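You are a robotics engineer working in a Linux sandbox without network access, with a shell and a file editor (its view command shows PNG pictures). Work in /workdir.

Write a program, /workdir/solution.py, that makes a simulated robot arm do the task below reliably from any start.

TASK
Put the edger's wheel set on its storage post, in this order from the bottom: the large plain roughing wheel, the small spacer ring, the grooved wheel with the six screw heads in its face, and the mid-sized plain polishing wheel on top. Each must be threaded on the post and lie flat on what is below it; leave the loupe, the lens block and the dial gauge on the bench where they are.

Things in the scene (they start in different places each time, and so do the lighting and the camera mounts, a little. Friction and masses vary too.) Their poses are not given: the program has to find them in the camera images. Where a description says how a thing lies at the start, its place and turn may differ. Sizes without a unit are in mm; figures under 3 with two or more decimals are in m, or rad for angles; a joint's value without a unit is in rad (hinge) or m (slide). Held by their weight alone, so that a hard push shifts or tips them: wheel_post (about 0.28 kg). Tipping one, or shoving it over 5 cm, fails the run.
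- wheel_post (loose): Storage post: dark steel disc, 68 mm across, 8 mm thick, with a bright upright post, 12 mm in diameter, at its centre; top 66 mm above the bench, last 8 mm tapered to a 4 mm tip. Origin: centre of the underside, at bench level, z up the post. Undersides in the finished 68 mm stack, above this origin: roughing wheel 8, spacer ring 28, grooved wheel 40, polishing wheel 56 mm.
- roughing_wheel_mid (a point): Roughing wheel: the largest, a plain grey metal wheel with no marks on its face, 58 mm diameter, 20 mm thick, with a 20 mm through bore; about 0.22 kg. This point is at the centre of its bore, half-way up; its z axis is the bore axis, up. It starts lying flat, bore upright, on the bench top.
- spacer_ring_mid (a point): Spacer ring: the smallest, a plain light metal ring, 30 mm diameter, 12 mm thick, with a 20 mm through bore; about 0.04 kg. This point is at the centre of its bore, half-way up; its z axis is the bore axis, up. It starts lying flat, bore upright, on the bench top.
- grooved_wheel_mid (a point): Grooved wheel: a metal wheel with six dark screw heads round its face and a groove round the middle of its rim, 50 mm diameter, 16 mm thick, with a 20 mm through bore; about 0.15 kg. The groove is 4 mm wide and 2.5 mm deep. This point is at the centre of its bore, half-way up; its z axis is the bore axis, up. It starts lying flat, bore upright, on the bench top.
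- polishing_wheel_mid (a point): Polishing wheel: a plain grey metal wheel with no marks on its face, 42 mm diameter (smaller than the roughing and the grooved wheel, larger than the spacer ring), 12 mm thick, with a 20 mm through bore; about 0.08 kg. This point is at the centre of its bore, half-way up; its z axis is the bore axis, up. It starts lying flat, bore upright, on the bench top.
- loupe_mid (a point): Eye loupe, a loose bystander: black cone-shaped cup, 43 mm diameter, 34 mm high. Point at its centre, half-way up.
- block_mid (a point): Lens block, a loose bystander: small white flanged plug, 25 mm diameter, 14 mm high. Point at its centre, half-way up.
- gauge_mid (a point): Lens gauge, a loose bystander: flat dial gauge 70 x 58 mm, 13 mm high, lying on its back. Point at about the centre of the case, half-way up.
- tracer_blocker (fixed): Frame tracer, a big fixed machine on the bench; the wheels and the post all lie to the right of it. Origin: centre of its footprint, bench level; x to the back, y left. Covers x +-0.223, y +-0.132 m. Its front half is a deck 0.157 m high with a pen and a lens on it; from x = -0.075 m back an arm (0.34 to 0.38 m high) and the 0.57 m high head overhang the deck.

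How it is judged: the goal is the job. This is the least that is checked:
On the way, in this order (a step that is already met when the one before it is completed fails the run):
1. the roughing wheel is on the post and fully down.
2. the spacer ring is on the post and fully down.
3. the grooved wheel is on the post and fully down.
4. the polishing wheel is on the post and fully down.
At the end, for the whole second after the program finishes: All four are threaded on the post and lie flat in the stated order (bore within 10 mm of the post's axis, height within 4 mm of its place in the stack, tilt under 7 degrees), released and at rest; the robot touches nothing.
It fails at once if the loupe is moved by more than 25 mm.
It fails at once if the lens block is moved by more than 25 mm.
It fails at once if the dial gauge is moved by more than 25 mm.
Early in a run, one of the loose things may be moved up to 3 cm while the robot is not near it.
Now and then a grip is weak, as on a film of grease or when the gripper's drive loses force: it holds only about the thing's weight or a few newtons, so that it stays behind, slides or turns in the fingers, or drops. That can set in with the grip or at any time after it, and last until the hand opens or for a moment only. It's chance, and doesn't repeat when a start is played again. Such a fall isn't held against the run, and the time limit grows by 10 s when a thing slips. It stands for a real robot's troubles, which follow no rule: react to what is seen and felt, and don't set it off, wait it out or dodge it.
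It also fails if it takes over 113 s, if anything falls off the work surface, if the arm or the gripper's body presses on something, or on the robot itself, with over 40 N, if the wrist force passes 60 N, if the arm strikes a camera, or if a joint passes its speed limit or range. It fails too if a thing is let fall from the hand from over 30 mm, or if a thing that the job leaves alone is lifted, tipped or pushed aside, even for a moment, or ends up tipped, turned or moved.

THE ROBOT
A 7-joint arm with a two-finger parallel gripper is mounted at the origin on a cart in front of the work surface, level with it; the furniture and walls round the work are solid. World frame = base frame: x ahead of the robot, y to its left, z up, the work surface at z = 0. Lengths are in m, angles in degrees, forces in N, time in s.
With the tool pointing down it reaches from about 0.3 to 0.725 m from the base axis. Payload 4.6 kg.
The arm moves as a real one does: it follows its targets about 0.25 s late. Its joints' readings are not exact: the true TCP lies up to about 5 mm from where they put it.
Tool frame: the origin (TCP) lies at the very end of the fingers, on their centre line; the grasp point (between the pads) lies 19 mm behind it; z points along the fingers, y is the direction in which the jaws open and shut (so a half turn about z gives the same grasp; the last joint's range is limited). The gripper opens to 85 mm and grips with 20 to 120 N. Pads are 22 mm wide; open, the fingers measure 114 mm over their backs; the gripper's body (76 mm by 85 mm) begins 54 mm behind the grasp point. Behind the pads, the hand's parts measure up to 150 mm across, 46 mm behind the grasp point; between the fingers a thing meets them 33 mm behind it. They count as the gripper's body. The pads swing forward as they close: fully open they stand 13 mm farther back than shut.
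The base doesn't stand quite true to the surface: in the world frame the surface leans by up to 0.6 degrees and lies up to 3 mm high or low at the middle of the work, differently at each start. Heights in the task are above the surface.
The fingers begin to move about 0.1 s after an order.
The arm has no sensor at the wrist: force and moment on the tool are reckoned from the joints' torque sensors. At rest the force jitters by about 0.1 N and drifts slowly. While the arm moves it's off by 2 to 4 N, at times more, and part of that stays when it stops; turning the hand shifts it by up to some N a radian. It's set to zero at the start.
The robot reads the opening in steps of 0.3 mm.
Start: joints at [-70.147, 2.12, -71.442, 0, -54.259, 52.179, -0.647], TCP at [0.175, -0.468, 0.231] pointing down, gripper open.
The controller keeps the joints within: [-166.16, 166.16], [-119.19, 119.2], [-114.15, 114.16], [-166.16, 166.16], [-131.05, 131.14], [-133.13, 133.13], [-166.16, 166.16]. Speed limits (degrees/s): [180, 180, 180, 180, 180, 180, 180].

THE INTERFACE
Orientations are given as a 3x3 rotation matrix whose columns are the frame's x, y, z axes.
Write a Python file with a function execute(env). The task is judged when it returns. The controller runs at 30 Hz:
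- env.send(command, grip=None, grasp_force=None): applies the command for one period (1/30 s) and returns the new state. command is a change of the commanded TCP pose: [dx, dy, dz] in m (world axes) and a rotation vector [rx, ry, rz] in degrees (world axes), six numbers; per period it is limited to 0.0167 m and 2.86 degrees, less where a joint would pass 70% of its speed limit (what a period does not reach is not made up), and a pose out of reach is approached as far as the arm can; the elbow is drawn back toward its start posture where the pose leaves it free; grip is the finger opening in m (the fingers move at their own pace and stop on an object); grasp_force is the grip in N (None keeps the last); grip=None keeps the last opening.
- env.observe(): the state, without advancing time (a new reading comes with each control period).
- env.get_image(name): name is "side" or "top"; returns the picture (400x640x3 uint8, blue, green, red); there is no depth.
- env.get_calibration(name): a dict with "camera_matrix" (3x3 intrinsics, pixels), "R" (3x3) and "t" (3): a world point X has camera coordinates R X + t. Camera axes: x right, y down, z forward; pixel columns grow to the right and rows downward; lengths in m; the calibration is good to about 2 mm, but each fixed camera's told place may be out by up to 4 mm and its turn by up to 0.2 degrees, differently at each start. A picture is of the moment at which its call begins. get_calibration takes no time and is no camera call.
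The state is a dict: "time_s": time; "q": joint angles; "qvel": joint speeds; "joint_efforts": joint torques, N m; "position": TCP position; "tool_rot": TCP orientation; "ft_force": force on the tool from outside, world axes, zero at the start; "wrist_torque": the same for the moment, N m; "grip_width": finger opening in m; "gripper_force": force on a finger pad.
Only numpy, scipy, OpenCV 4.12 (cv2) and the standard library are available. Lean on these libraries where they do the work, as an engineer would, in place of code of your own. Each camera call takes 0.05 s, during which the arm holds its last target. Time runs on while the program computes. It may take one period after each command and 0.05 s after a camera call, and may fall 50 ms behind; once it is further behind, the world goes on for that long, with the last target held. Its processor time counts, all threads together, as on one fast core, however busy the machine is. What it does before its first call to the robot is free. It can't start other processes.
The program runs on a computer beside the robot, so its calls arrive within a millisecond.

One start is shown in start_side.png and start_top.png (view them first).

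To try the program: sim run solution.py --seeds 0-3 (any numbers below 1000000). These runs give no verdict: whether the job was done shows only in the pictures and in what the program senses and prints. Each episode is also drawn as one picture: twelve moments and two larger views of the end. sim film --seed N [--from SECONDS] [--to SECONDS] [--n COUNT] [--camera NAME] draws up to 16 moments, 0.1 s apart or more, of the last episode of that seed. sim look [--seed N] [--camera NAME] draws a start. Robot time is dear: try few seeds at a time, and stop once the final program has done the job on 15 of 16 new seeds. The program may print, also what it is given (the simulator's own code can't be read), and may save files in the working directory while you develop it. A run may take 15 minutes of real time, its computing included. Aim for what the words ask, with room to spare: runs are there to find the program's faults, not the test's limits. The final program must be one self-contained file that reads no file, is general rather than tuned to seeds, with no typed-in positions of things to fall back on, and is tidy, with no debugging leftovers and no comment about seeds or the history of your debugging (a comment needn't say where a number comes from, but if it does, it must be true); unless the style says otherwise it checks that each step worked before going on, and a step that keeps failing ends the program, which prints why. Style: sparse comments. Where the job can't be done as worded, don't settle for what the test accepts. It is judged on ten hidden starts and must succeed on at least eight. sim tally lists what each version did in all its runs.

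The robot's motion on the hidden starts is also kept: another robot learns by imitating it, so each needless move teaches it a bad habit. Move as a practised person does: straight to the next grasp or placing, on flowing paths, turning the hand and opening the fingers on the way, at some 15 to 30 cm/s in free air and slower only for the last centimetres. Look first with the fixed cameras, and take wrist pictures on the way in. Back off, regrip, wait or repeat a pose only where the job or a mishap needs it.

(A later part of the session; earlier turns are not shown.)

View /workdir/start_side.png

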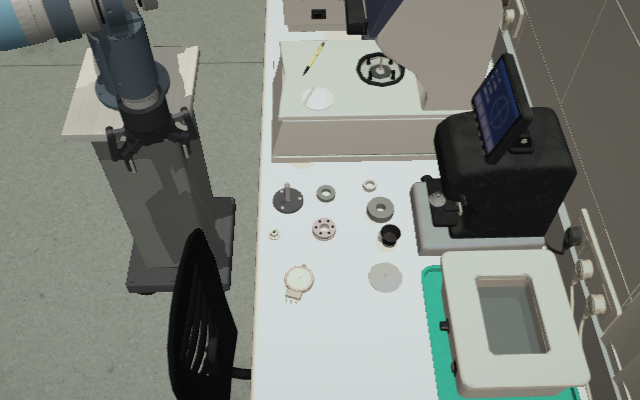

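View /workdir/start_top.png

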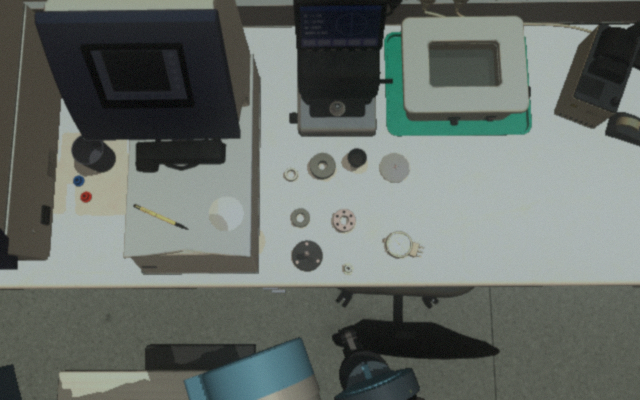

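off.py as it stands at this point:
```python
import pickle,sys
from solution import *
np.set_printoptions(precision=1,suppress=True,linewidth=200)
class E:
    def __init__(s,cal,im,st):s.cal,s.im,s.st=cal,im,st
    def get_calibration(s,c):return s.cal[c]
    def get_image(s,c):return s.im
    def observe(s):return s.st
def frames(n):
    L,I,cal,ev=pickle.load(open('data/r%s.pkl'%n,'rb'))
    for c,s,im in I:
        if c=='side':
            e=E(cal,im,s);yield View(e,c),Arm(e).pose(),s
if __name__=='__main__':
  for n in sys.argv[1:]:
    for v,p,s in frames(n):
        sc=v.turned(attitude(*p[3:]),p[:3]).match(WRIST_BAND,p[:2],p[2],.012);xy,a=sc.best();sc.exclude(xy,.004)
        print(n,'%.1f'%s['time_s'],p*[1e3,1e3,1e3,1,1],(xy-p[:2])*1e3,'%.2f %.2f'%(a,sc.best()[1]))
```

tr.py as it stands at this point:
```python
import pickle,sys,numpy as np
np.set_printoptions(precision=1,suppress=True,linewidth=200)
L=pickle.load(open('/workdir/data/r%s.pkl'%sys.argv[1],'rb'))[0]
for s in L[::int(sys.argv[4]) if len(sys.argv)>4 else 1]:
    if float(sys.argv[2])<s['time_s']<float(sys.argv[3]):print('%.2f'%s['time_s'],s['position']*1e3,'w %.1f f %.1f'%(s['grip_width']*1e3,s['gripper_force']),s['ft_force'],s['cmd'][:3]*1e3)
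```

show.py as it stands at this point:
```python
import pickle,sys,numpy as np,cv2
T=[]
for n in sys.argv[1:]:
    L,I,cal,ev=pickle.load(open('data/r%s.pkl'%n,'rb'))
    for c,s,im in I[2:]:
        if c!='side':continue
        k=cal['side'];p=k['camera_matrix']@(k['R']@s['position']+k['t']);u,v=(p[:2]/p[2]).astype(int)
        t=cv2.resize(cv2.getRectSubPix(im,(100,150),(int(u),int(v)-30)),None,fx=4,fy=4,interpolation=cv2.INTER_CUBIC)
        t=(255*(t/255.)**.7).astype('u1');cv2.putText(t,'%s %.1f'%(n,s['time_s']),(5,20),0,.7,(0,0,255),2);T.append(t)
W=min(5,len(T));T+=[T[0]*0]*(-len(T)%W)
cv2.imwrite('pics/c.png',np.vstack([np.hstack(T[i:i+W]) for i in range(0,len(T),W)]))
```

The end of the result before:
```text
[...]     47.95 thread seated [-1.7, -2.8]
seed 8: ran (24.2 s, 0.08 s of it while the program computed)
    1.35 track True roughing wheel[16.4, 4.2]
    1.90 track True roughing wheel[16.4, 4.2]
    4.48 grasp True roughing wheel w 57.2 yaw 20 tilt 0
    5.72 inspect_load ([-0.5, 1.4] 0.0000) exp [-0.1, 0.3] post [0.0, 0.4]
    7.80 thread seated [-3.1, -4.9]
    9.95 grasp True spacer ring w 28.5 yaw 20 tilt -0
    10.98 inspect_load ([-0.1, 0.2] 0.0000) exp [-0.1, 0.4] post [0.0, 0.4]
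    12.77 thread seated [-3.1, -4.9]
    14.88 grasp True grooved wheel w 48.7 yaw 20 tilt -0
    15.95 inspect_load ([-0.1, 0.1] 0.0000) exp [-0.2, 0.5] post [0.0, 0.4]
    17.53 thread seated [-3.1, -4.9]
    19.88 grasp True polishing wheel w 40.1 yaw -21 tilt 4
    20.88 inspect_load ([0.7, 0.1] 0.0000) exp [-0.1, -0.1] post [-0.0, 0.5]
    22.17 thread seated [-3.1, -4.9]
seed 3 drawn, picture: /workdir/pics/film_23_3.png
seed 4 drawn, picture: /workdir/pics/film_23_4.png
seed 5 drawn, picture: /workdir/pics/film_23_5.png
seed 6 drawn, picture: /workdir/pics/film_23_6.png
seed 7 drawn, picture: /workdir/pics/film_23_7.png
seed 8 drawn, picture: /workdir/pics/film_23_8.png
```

```bash
cd /workdir; cat > show.py <<'E'
import pickle,sys,numpy as np,cv2
T=[]
for a in sys.argv[1:]:
    n,*r=a.split(':');r=[float(x) for x in r] or [0,999]
    L,I,cal,ev=pickle.load(open('data/r%s.pkl'%n,'rb'))
    for c,s,im in I[2:]:
        if c!='side' or not r[0]<=s['time_s']<=r[1]:continue
        k=cal['side'];p=k['camera_matrix']@(k['R']@s['position']+k['t']);u,v=(p[:2]/p[2]).astype(int)
        t=cv2.resize(cv2.getRectSubPix(im,(100,130),(int(u),int(v)-5)),None,fx=4,fy=4,interpolation=cv2.INTER_CUBIC)
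        t=(255*(t/255.)**.8).astype('u1');cv2.putText(t,'%s %.1f'%(n,s['time_s']),(5,20),0,.7,(0,0,255),2);T.append(t)
W=min(5,len(T));T+=[T[0]*0]*(-len(T)%W)
cv2.imwrite('pics/c.png',np.vstack([np.hstack(T[i:i+W]) for i in range(0,len(T),W)]))
E
python3 show.py 1765:13:14.5 1821:21:43 1766:24:26.5 1768:14:15;echo 3; python3 tr.py 1765 11.9 12.7 2;echo 5; python3 tr.py 1768 13.3 14.1 2; echo 4; python3 tr.py 1766 14.5 15.3 ;python3 tr.py 1766 17.2 18 2; echo 7; python3 tr.py 1821 23.5 25.5 2; python3 tr.py 1821 38.8 40.5 2
```

View /workdir/pics/c.png

```text
3
11.93 [ 506.  -408.3   28.6] w 28.5 f 9.1 [-0.6 -0.3 -1.5] [ 0.   0.  -0.4]
12.00 [ 506.  -408.3   27.6] w 28.5 f 9.1 [-0.6 -0.4 -1.5] [ 0.   0.  -0.4]
12.07 [ 506.  -408.3   26.7] w 28.5 f 9.1 [-0.8 -0.7 -1.5] [ 0.   0.  -0.4]
12.13 [ 506.  -408.3   25.9] w 28.5 f 9.3 [-0.8 -0.4 -0.2] [ 0.   0.  -0.4]
12.20 [ 506.  -408.3   25.1] w 28.5 f 9.2 [-0.9 -0.4 -0.1] [ 0.   0.  -0.3]
12.27 [ 506.  -408.3   24.2] w 28.5 f 9.2 [-0.4 -0.6  0. ] [ 0.  0. -0.]
12.33 [ 506.  -408.3   23.5] w 28.5 f 9.2 [-0.  -0.6 -0.1] [ 0.  0. -0.]
12.40 [ 506.  -408.3   23. ] w 28.5 f 9.2 [-0.1 -0.7  0.3] [ 0.  0. -0.]
12.47 [ 506.  -408.3   22.6] w 28.5 f 9.1 [-0.2 -0.8  0.1] [ 0.  0. -0.]
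12.53 [ 506.  -408.3   22.4] w 32.1 f 0.0 [-0.6 -0.5 -0.8] [ 0.  0. -0.]
12.60 [ 505.9 -408.2   22.3] w 41.6 f 0.0 [-0.4 -0.5 -0.9] [ 0.  0. -0.]
12.67 [ 505.9 -408.2   22.2] w 44.1 f 0.0 [-0.4 -0.5 -1.1] [0.  0.  2.2]
5
13.34 [ 554.9 -433.5   29. ] w 28.5 f 5.5 [ 1.6 -1.5  0.6] [ 0.   0.  -0.4]
13.41 [ 554.9 -433.5   28. ] w 28.5 f 5.5 [ 1.3 -1.4  0.4] [ 0.   0.  -0.4]
13.47 [ 554.9 -433.5   27. ] w 28.5 f 5.5 [ 1.4 -1.5  0.3] [ 0.   0.  -0.4]
13.54 [ 554.9 -433.5   26.1] w 28.5 f 5.5 [ 1.1 -1.4 -0.1] [ 0.   0.  -0.4]
13.61 [ 554.9 -433.5   25.3] w 28.5 f 5.5 [ 1.3 -1.3  0.2] [ 0.   0.  -0.4]
13.68 [ 554.9 -433.5   24.5] w 28.5 f 5.7 [ 1.2 -1.5  1.2] [ 0.  0. -0.]
13.74 [ 554.9 -433.5   23.7] w 28.5 f 5.6 [ 1.1 -1.6  0.9] [ 0.  0. -0.]
13.81 [ 554.9 -433.5   23.1] w 28.8 f 5.5 [ 1.8 -1.3  0.7] [ 0.  0. -0.]
13.88 [ 554.9 -433.5   22.7] w 28.8 f 5.5 [ 1.8 -1.4  0.8] [ 0.  0. -0.]
13.94 [ 554.9 -433.5   22.4] w 28.8 f 5.5 [ 1.4 -1.4  1. ] [ 0.  0. -0.]
14.01 [ 554.9 -433.5   22.3] w 37.0 f 0.0 [ 1.7 -1.4  1. ] [ 0.  0. -0.]
14.07 [ 555.  -433.6   22.2] w 43.8 f 0.0 [ 1.6 -1.5  0.8] [0.  0.  0.8]
4
14.52 [ 389.  -340.6    3.3] w 67.9 f 0.0 [0.9 3.4 1.1] [ 0.  0. -0.]
14.55 [ 389.  -340.6    2.9] w 64.6 f 0.0 [1.1 3.3 1. ] [ 0.  0. -0.]
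14.58 [ 389.  -340.6    2.6] w 59.7 f 0.0 [1.  3.2 1.3] [ 0.  0. -0.]
14.62 [ 389.  -340.7    2.3] w 55.1 f 0.0 [1.1 3.2 1.4] [ 0.  0. -0.]
14.65 [ 389.  -340.7    2.1] w 49.9 f 9.8 [-4.9  4.4 11.9] [ 0.  0. -0.]
14.68 [ 389.1 -340.8    2.2] w 49.0 f 26.4 [-3.6  6.  28.8] [ 0.  0. -0.]
14.72 [ 389.1 -340.8    2.2] w 49.0 f 26.4 [-3.4  6.1 28.8] [ 0.  0. -0.]
14.75 [ 389.1 -340.8    2.2] w 49.0 f 26.4 [-3.4  6.1 28.9] [ 0.  0. -0.]
14.78 [ 389.1 -340.8    2.2] w 49.0 f 26.4 [-3.4  6.  28.9] [0.  0.  0.8]
14.82 [ 389.1 -340.8    2.2] w 49.0 f 26.4 [-3.4  6.1 28.9] [0.  0.  2.3]
14.85 [ 389.1 -340.8    2. ] w 48.7 f 27.9 [0.5 3.4 1.7] [0.  0.  3.5]
14.88 [ 389.1 -340.8    1.9] w 48.3 f 14.6 [0.7 3.7 1.3] [0.  0.  4.6]
14.92 [ 389.1 -340.8    2. ] w 48.3 f 14.5 [ 0.7  3.4 -0.1] [0.  0.  5.5]
14.95 [ 389.1 -340.9    2.4] w 48.7 f 6.2 [ 1.3  3.  -0.8] [0.  0.  6.2]
14.98 [ 389.  -340.7    3.6] w 48.7 f 5.8 [ 1.4  2.7 -1.4] [0.  0.  6.7]
15.02 [ 388.9 -340.5    5.8] w 48.7 f 5.2 [ 1.   2.2 -2.2] [0. 0. 7.]
15.05 [ 388.8 -340.3    8.9] w 48.7 f 4.7 [ 1.1  1.6 -2.4] [0.  0.  7.1]
15.08 [ 388.8 -340.2   12.8] w 48.7 f 2.6 [ 0.9  1.5 -2.5] [0. 0. 7.]
15.12 [ 388.9 -340.3   17.4] w 45.9 f 0.0 [ 1.3  1.5 -2.2] [0.  0.  6.7]
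15.15 [ 389.  -340.4   22.6] w 40.7 f 0.0 [ 1.   1.4 -2.5] [0.5 0.  6.2]
15.18 [ 389.1 -340.5   28.1] w 35.5 f 0.0 [ 0.7  1.9 -2.1] [0.  0.  0.8]
15.22 [ 389.3 -340.7   34. ] w 30.3 f 0.0 [ 0.7  2.5 -2. ] [0.  0.  2.1]
15.25 [ 389.4 -340.8   39.9] w 24.8 f 0.0 [ 1.1  2.2 -2.5] [0. 0. 3.]
15.28 [ 389.6 -341.    45.3] w 28.5 f 0.0 [ 1.1  2.  -2.3] [0.  0.  3.6]
17.25 [ 387.3 -340.3    2.9] w 64.6 f 0.0 [-0.5  1.9  1.3] [ 0.  0. -0.]
17.32 [ 387.3 -340.3    2.3] w 55.1 f 0.0 [-0.7  2.1  1.7] [ 0.  0. -0.]
17.38 [ 387.4 -340.4    2.1] w 48.0 f 28.8 [-4.3  3.  23.3] [ 0.  0. -0.]
17.45 [ 387.4 -340.4    2.1] w 48.0 f 28.8 [-3.9  3.1 23.1] [ 0.  0. -0.]
17.52 [ 387.4 -340.4    2.1] w 48.0 f 28.8 [-3.9  3.1 23.1] [0.  0.  2.3]
17.58 [ 387.4 -340.4    2. ] w 47.7 f 33.2 [-0.7  3.1  4. ] [0.  0.  4.6]
17.65 [ 387.5 -340.5    2.4] w 48.3 f 10.2 [ 0.1  2.2 -0.4] [0.  0.  6.2]
17.72 [ 387.3 -340.1    5.8] w 48.7 f 3.9 [ 0.4  2.4 -1.7] [0. 0. 7.]
17.78 [ 387.2 -339.8   12.8] w 48.7 f 1.9 [ 0.6  2.3 -2.6] [0. 0. 7.]
17.85 [ 387.4 -339.9   22.5] w 41.3 f 0.0 [ 0.   2.8 -1.4] [0.5 0.  6.2]
17.92 [ 387.7 -340.2   34. ] w 30.6 f 0.0 [ 0.7  2.4 -1.8] [0.  0.  2.1]
17.98 [ 388.1 -340.5   45.3] w 28.8 f 0.0 [ 0.5  2.6 -0.9] [0.  0.  3.6]
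7
23.57 [ 622.  -328.4    7.1] w 56.0 f 0.0 [-2.  -2.3 -0.4] [ 0.  0. -0.]
23.63 [ 622.2 -328.7    6.3] w 52.3 f 0.0 [-1.7 -2.3 -0.6] [ 0.  0. -0.]
23.70 [ 622.3 -328.9    5.8] w 42.8 f 0.2 [-2.  -1.6  0. ] [ 0.  0. -0.]
23.77 [ 622.4 -329.     5.9] w 39.8 f 27.7 [-5.2 -3.  19. ] [ 0.  0. -0.]
23.83 [ 622.4 -329.1    6. ] w 39.8 f 27.8 [-5.4 -2.4 18.1] [0.  0.  0.8]
23.90 [ 622.4 -329.1    6. ] w 39.5 f 28.1 [-5.  -2.5 15.7] [0.  0.  3.5]
23.97 [ 622.4 -329.     6.2] w 39.5 f 29.4 [-1.4 -4.1  5.3] [0.  0.  5.5]
24.03 [ 622.1 -328.6    7.1] w 39.2 f 30.2 [-1.4 -3.1 -3.5] [0.  0.  6.7]
24.10 [ 621.6 -327.8   11.8] w 39.2 f 30.2 [-1.2 -2.6 -4.2] [0.  0.  7.1]
24.17 [ 621.8 -327.7   20.3] w 39.2 f 30.2 [-0.2 -2.1 -3.3] [0.  0.  6.7]
24.23 [ 622.1 -328.1   31.3] w 39.2 f 30.3 [-0.9 -2.  -2.7] [-1.4 -0.4  5.5]
24.30 [ 622.2 -328.5   43.3] w 39.2 f 30.3 [-0.5 -2.1 -1.3] [-3.2 -0.8  3.5]
24.37 [ 621.5 -329.    55.2] w 39.2 f 30.3 [-0.7 -2.3 -2.1] [-4.8 -1.3  0.8]
24.43 [ 618.9 -329.7   65.5] w 39.2 f 30.3 [-0.  -3.6 -2. ] [-6.1 -1.6  0. ]
24.50 [ 614.  -331.3   73.5] w 39.2 f 30.3 [ 0.5 -3.5 -1.4] [-7.2 -1.9  0. ]
24.57 [ 606.6 -333.5   78.7] w 39.2 f 30.3 [ 0.7 -2.7 -1.1] [-8.2 -2.2  0. ]
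24.63 [ 596.  -335.9   81.6] w 39.2 f 30.3 [ 0.1 -2.1  0.1] [-8.9 -2.3  0. ]
24.70 [ 583.5 -339.2   83.3] w 39.2 f 30.3 [ 1.1 -3.1  0.4] [-9.3 -2.5  0. ]
24.77 [ 569.3 -343.2   84.4] w 39.2 f 30.3 [ 1.8 -2.1  0.1] [-9.6 -2.5  0. ]
24.83 [ 553.4 -347.6   85. ] w 39.2 f 30.3 [ 1.9 -3.  -0.5] [-9.7 -2.6  0. ]
24.90 [ 536.3 -352.3   85.4] w 39.2 f 30.2 [ 2.4 -2.8 -0.3] [-9.5 -2.5  0. ]
24.97 [ 518.3 -357.3   85.6] w 39.2 f 30.2 [ 2.1 -2.3  1.3] [-9.1 -2.4  0. ]
25.03 [ 499.9 -362.3   85.7] w 39.2 f 30.2 [-0.  -2.9 -0.8] [-8.5 -2.3  0. ]
25.10 [ 481.5 -367.3   85.7] w 39.2 f 30.2 [ 0.9 -2.1  0.6] [-7.7 -2.   0. ]
25.17 [ 463.4 -372.1   85.8] w 39.2 f 30.2 [ 1.1 -1.7 -0.7] [-6.7 -1.8  0. ]
25.23 [ 446.2 -376.5   85.7] w 39.2 f 30.2 [ 0.9 -1.8  0.3] [-5.4 -1.4  0. ]
25.30 [ 430.3 -380.6   85.7] w 39.2 f 30.3 [ 1.2 -2.   0.4] [-4.  -1.1  0. ]
25.37 [ 416.  -384.3   85.7] w 39.2 f 30.3 [ 1.6 -1.8  1.1] [-2.3 -0.6  0. ]
25.43 [ 403.9 -387.3   85.7] w 39.2 f 30.3 [ 0.8 -2.3  0.9] [-0.4 -0.1  0. ]
38.87 [ 619.4 -325.9    5.7] w 46.8 f 0.0 [ 0.2 -2.7  2. ] [ 0.  0. -0.]
38.93 [ 619.5 -326.     5.6] w 39.8 f 27.6 [-5.6 -3.5 22.1] [ 0.  0. -0.]
39.00 [ 619.6 -326.     5.6] w 39.8 f 27.6 [-5.4 -3.9 21.7] [ 0.  0. -0.]
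39.07 [ 619.5 -326.     5.6] w 39.8 f 27.6 [-5.7 -3.8 21.7] [0.  0.  2.3]
39.13 [ 619.6 -326.     5.6] w 39.8 f 27.9 [-5.1 -2.7 19.8] [0.  0.  4.6]
39.20 [ 619.7 -326.1    6.1] w 39.5 f 30.2 [-0.1 -2.5  0.1] [0.  0.  6.2]
39.27 [ 619.4 -325.6    8.8] w 39.5 f 30.2 [-0.  -2.8 -2. ] [0. 0. 7.]
39.33 [ 619.2 -325.1   15.6] w 39.5 f 30.3 [-0.8 -2.9 -3.2] [0. 0. 7.]
39.40 [ 619.7 -325.    25.6] w 39.5 f 30.3 [-0.5 -2.4 -2.4] [-0.5 -0.1  6.2]
39.47 [ 620.  -325.1   37.2] w 39.5 f 30.3 [-0.5 -2.8 -1.6] [-2.4 -0.7  4.6]
39.53 [ 619.8 -325.4   49.3] w 39.5 f 30.3 [-0.1 -2.2 -1.4] [-4.  -1.1  2.2]
39.60 [ 618.2 -326.1   60.5] w 39.5 f 30.3 [-0.5 -2.1 -1. ] [-5.5 -1.5  0. ]
39.67 [ 614.3 -327.4   69.6] w 39.5 f 30.3 [-0.  -2.4 -0.7] [-6.7 -1.9  0. ]
39.73 [ 608.2 -329.6   76.3] w 39.5 f 30.3 [ 1.5 -2.9  0.4] [-7.7 -2.2  0. ]
39.80 [ 598.9 -332.    80.1] w 39.5 f 30.3 [ 1.3 -2.4  0.2] [-8.5 -2.4  0. ]
39.87 [ 587.3 -335.    82.2] w 39.5 f 30.3 [-0.3 -1.9 -0. ] [-9.1 -2.5  0. ]
39.93 [ 573.9 -339.    83.5] w 39.5 f 30.3 [ 1.4 -2.8  0.1] [-9.5 -2.6  0. ]
40.00 [ 558.8 -343.4   84.3] w 39.2 f 31.3 [ 0.6 -1.6 -0.4] [-9.6 -2.7  0. ]
40.07 [ 542.3 -348.2   84.8] w 40.4 f 7.3 [ 1.9 -2.3 -0. ] [-9.6 -2.7  0. ]
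40.13 [ 524.7 -353.3   85.1] w 36.7 f 0.0 [ 2.2 -1.6 -0.3] [-9.3 -2.6  0. ]
40.20 [ 506.5 -358.6   85.3] w 26.0 f 0.0 [ 1.9 -1.6  1.1] [0.  0.  0.3]
40.27 [ 488.4 -363.7   85.4] w 15.3 f 0.0 [ 0.9 -1.5 -0. ] [0.  0.  1.1]
40.33 [ 473.7 -367.7   85.6] w 23.9 f 0.0 [-0.  -2.5 -0.2] [0.  0.  1.2]
40.40 [ 463.9 -370.1   86.4] w 33.7 f 0.0 [ 1.  -2.8  0.2] [0.  0.  0.6]
40.47 [ 458.3 -371.6   87.7] w 43.8 f 0.0 [ 0.3 -2.1 -0.6] [ 0.  0. -0.]
```

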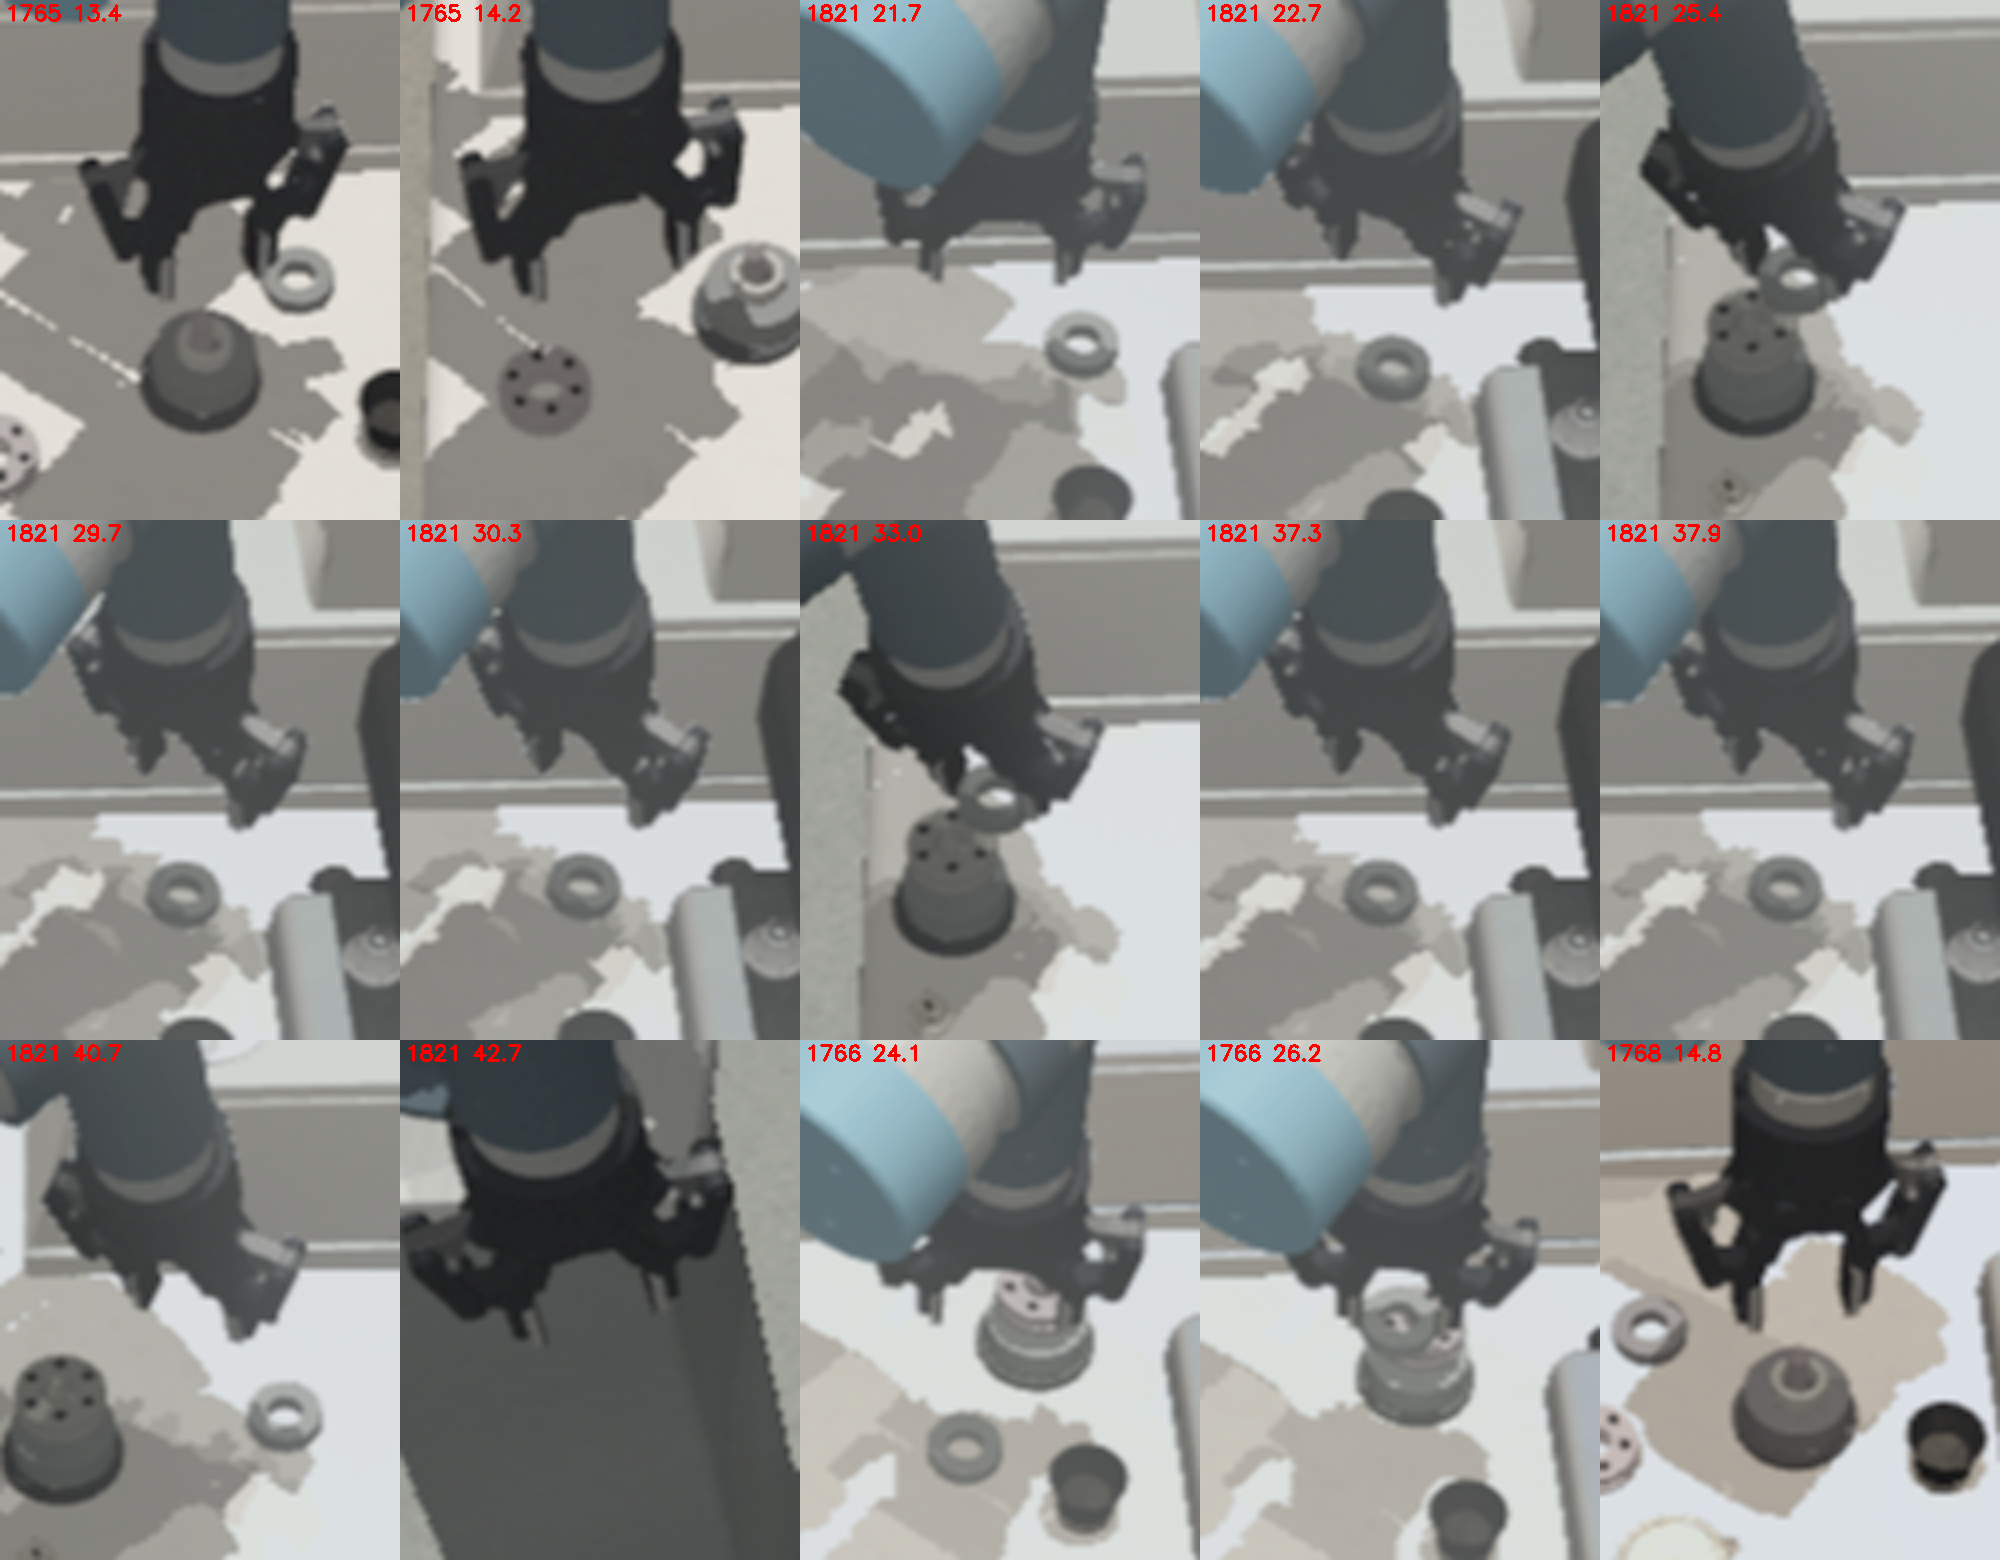

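```bash
cd /workdir; cat > ds.py <<'E'
import re,glob,pickle
from off import *
def load():
  lying,held=[],[]
  for fn in sorted(glob.glob('data/r*.pkl')):
    L,I,cal,ev=pickle.load(open(fn,'rb'));n=fn[6:-4]
    if len(ev)<30:continue
    sc=Scene();sc.survey(View(E(cal,I[0][2],0),'side'),View(E(cal,I[1][2],0),'top'))
    F=list(frames(n));W={w.name:w for w in sc.wheels};cur=None;num=lambda s:np.array([float(x) for x in re.findall(r'-?\d+\.\d+',s)])
    for i,e in enumerate(ev):
        t,k,r=e.split(' ',2);t=float(t);v,p,s=min(F,key=lambda f:abs(f[2]['time_s']-t))
        if k=='sight_hand':shift=num(r)/1e3
        if k=='recover':cur.surveyed=num(r)[:2]/1e3
        if k in('track','grasp'):
            w=next((w for nm,w in W.items() if nm in r),None)
            if k=='grasp':cur=w
            elif w:
                if ev[i-1].split()[1]=='sight_hand':cur=w
                lying.append((n,t,v,w,w.surveyed+num(r)/1e3,ev[i-1].split()[1]=='sight_hand'))
        if k=='inspect_load':
            nx=next((x for x in ev[i:i+7] if ' lower ' in x),None)
            base=p[2]-(num(nx)[-1]+.004)+cur.seat if nx and 'None exp' not in e else .080
            held.append((n,t,v,cur,p[:2]+shift+num(r.split('exp')[1])[:2]/1e3,base,p))
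  return lying,held
E
cat > ev1.py <<'E'
from ds import *
lying,held=load();print(len(lying),len(held))
B=BORE_RADIUS
def sh(w,k,c):
    r,h=w.radius,w.height
    a=[(r,h,NEAR,-1,k[0]),(r,h,FAR,0,k[1]),(r,0,NEAR,k[6],k[2]),(B,h,FAR,1,k[3]),(B,h,NEAR,0,k[4]),(B,0,FAR,0,k[5])]
    return Shape([x for x in a if x[4]],c)
for k,c in [((1,.8,.4,.7,.3,0,1),.6),((1,.8,.4,.7,.3,0,1),.25),((.7,1,.8,.5,.4,.3,1),.25),((.7,1,.8,.5,.4,.3,0),.25),((.7,1,1,.5,.4,0,1),.25),((.5,1,1,.4,.4,.3,1),.25),((.7,1,.8,.5,.4,.3,1),.6)]:
    o=[]
    for n,t,v,w,xy,tg in lying:
        s=sh(w,k,c);q,a=v.locate(s,xy,0,.002);S=v.match(s,xy,0,.036);S.exclude(xy,.004);o.append((a,S.best()[1],np.linalg.norm(q-xy)*1e3))
    o=np.array(o);m=o[:,0]-o[:,1]
    print('L',k,c,'true',np.sort(o[:,0])[:4]*100,'false',np.sort(o[:,1])[-3:]*100,'margin',np.sort(m)[:5]*100,'err',np.percentile(o[:,2],[50,95,100]))
for k,c in [((.5,1,1,.5,.4,0,0),.6),((.5,1,1,.5,.4,0,0),.25),((.7,.5,1,.5,.4,.3,0),.25),((.7,.3,1,.7,.7,.4,0),.25),((1,.5,1,.7,.7,0,0),.25)]:
    o=[]
    for n,t,v,w,xy,b,p in held:
        s=sh(w,k,c);q,a=v.locate(s,xy,b,.003);S=v.match(s,xy,b,.012);S.exclude(q,.003);o.append((a,S.best()[1],np.linalg.norm(q-xy)*1e3))
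    o=np.array(o);m=o[:,0]-o[:,1]
    print('H',k,c,'true',np.sort(o[:,0])[:6]*100,'false',np.sort(o[:,1])[-3:]*100,'margin',np.sort(m)[:6]*100,'err',np.percentile(o[:,2],[50,90,100]))
for n,t,v,w,xy,b,p in held:
    if p[4]>6:
        s=sh(w,(.7,.5,1,.5,.4,.3,0),.25);r=[v.turned(attitude(p[3],a),np.r_[xy,b+w.height-.003]).locate(s,xy,b,.005) for a in(-20,-10,0,10,20,30)]
        print(n,t,w.name,p[3:],np.array([x[1] for x in r])*100,(r[2][0]-xy)*1e3)
E
python3 ev1.py
```

```text
78 39
L (1, 0.8, 0.4, 0.7, 0.3, 0, 1) 0.6 true [23.1 24.6 30.1 32.2] false [29.1 29.3 31.4] margin [6.2 7.3 7.7 8.8 9.7] err [0.1 0.5 0.7]
L (1, 0.8, 0.4, 0.7, 0.3, 0, 1) 0.25 true [24.5 25.9 31.6 32.8] false [29.2 29.7 31.6] margin [ 7.   9.   9.1  9.7 10.6] err [0.1 0.5 0.8]
L (0.7, 1, 0.8, 0.5, 0.4, 0.3, 1) 0.25 true [32.  33.3 33.5 36.5] false [31.4 31.5 31.6] margin [ 6.6 12.6 12.7 15.7 16.1] err [0.2 0.5 0.5]
L (0.7, 1, 0.8, 0.5, 0.4, 0.3, 0) 0.25 true [28.6 29.9 30.2 33.6] false [29.3 29.4 29.4] margin [ 5.2 12.1 12.1 14.7 15.1] err [0.2 0.5 0.6]
L (0.7, 1, 1, 0.5, 0.4, 0, 1) 0.25 true [32.4 33.7 36.6 37.9] false [35.  36.  36.1] margin [ 6.6 11.4 11.4 14.8 14.9] err [0.2 0.4 0.6]
L (0.5, 1, 1, 0.4, 0.4, 0.3, 1) 0.25 true [34.  35.  36.3 39.4] false [35.1 36.9 37. ] margin [ 3.1  7.4  7.5 13.8 13.9] err [0.3 0.6 0.6]
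L (0.7, 1, 0.8, 0.5, 0.4, 0.3, 1) 0.6 true [31.  31.6 32.4 36.1] false [31.3 31.4 31.5] margin [ 5.3 12.5 12.6 15.5 15.8] err [0.2 0.5 0.5]
H (0.5, 1, 1, 0.5, 0.4, 0, 0) 0.6 true [21.3 22.  24.1 24.6 26.1 26.4] false [33.8 34.4 35.9] margin [-2.4  0.3  0.6  0.8  2.1  2.4] err [1.2 2.3 3. ]
H (0.5, 1, 1, 0.5, 0.4, 0, 0) 0.25 true [22.  22.7 25.1 25.5 26.4 27.7] false [33.8 34.5 36.1] margin [-2.4  0.8  2.   2.1  2.4  2.6] err [1.2 2.3 3. ]
H (0.7, 0.5, 1, 0.5, 0.4, 0.3, 0) 0.25 true [23.4 24.1 24.5 25.3 25.4 26. ] false [34.3 35.1 35.2] margin [-1.5 -1.  -0.5  0.2  3.2  3.5] err [1.4 3.  3.2]
H (0.7, 0.3, 1, 0.7, 0.7, 0.4, 0) 0.25 true [23.8 24.2 24.6 25.8 25.9 26.3] false [33.4 34.3 34.4] margin [0.9 1.7 1.9 2.4 3.3 4. ] err [1.2 2.5 3.2]
H (1, 0.5, 1, 0.7, 0.7, 0, 0) 0.25 true [22.2 24.  24.5 24.5 25.4 25.6] false [32.9 33.4 33.5] margin [-4.  -2.7  1.5  5.7  6.2  7.2] err [1. 2. 3.]
1659 17.58 grooved wheel [-26.6  11.9] [26.9 28.6 31.4 28.7 24.1 20.2] [-1.1  1.6]
1661 5.82 roughing wheel [-30.3  14. ] [28.4 31.8 37.1 30.3 22.3 21. ] [-1.4  3.2]
1661 11.3 spacer ring [-23.   13.9] [20.6 32.1 40.8 38.5 28.4 26.5] [-0.4  0.2]
1661 16.23 grooved wheel [-25.1  13.9] [28.  27.5 38.8 30.8 23.2 22. ] [-0.3  1.4]
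1661 22.58 polishing wheel [-23.5  14. ] [39.6 39.6 39.1 33.9 31.9 27.3] [-1.2  2.5]
1765 24.49 polishing wheel [-3. 10.] [22.4 25.3 25.3 25.1 23.4 19.8] [-0.1  2.4]
1766 5.28 roughing wheel [-9.5 11.9] [29.7 28.3 35.6 36.8 30.8 26.1] [-0.4  2.5]
1766 10.55 spacer ring [-15.1  11.9] [31.7 43.2 47.9 40.  32.3 32.8] [-0.8 -0. ]
1766 21.55 grooved wheel [-15.   11.9] [24.7 27.6 41.6 36.8 29.2 30.8] [-0.9  1.2]
1766 26.22 polishing wheel [-10.8  11.9] [22.9 25.8 32.6 26.7 25.9 24.7] [0.2 0.1]
1768 5.91 roughing wheel [-15.   8.] [27.9 35.6 38.7 43.6 38.7 34.6] [-0.7  2.7]
1771 5.86 roughing wheel [-21.   8.] [28.4 31.  38.  38.3 32.7 26. ] [-0.3  2. ]
1821 25.43 polishing wheel [-23.3  15.9] [19.  18.9 25.6 23.4 19.  16.9] [-1.5  2.7]
1821 33.02 polishing wheel [-23.   15.9] [17.6 20.  24.1 21.7 18.2 14.8] [-1.4  2.6]
```

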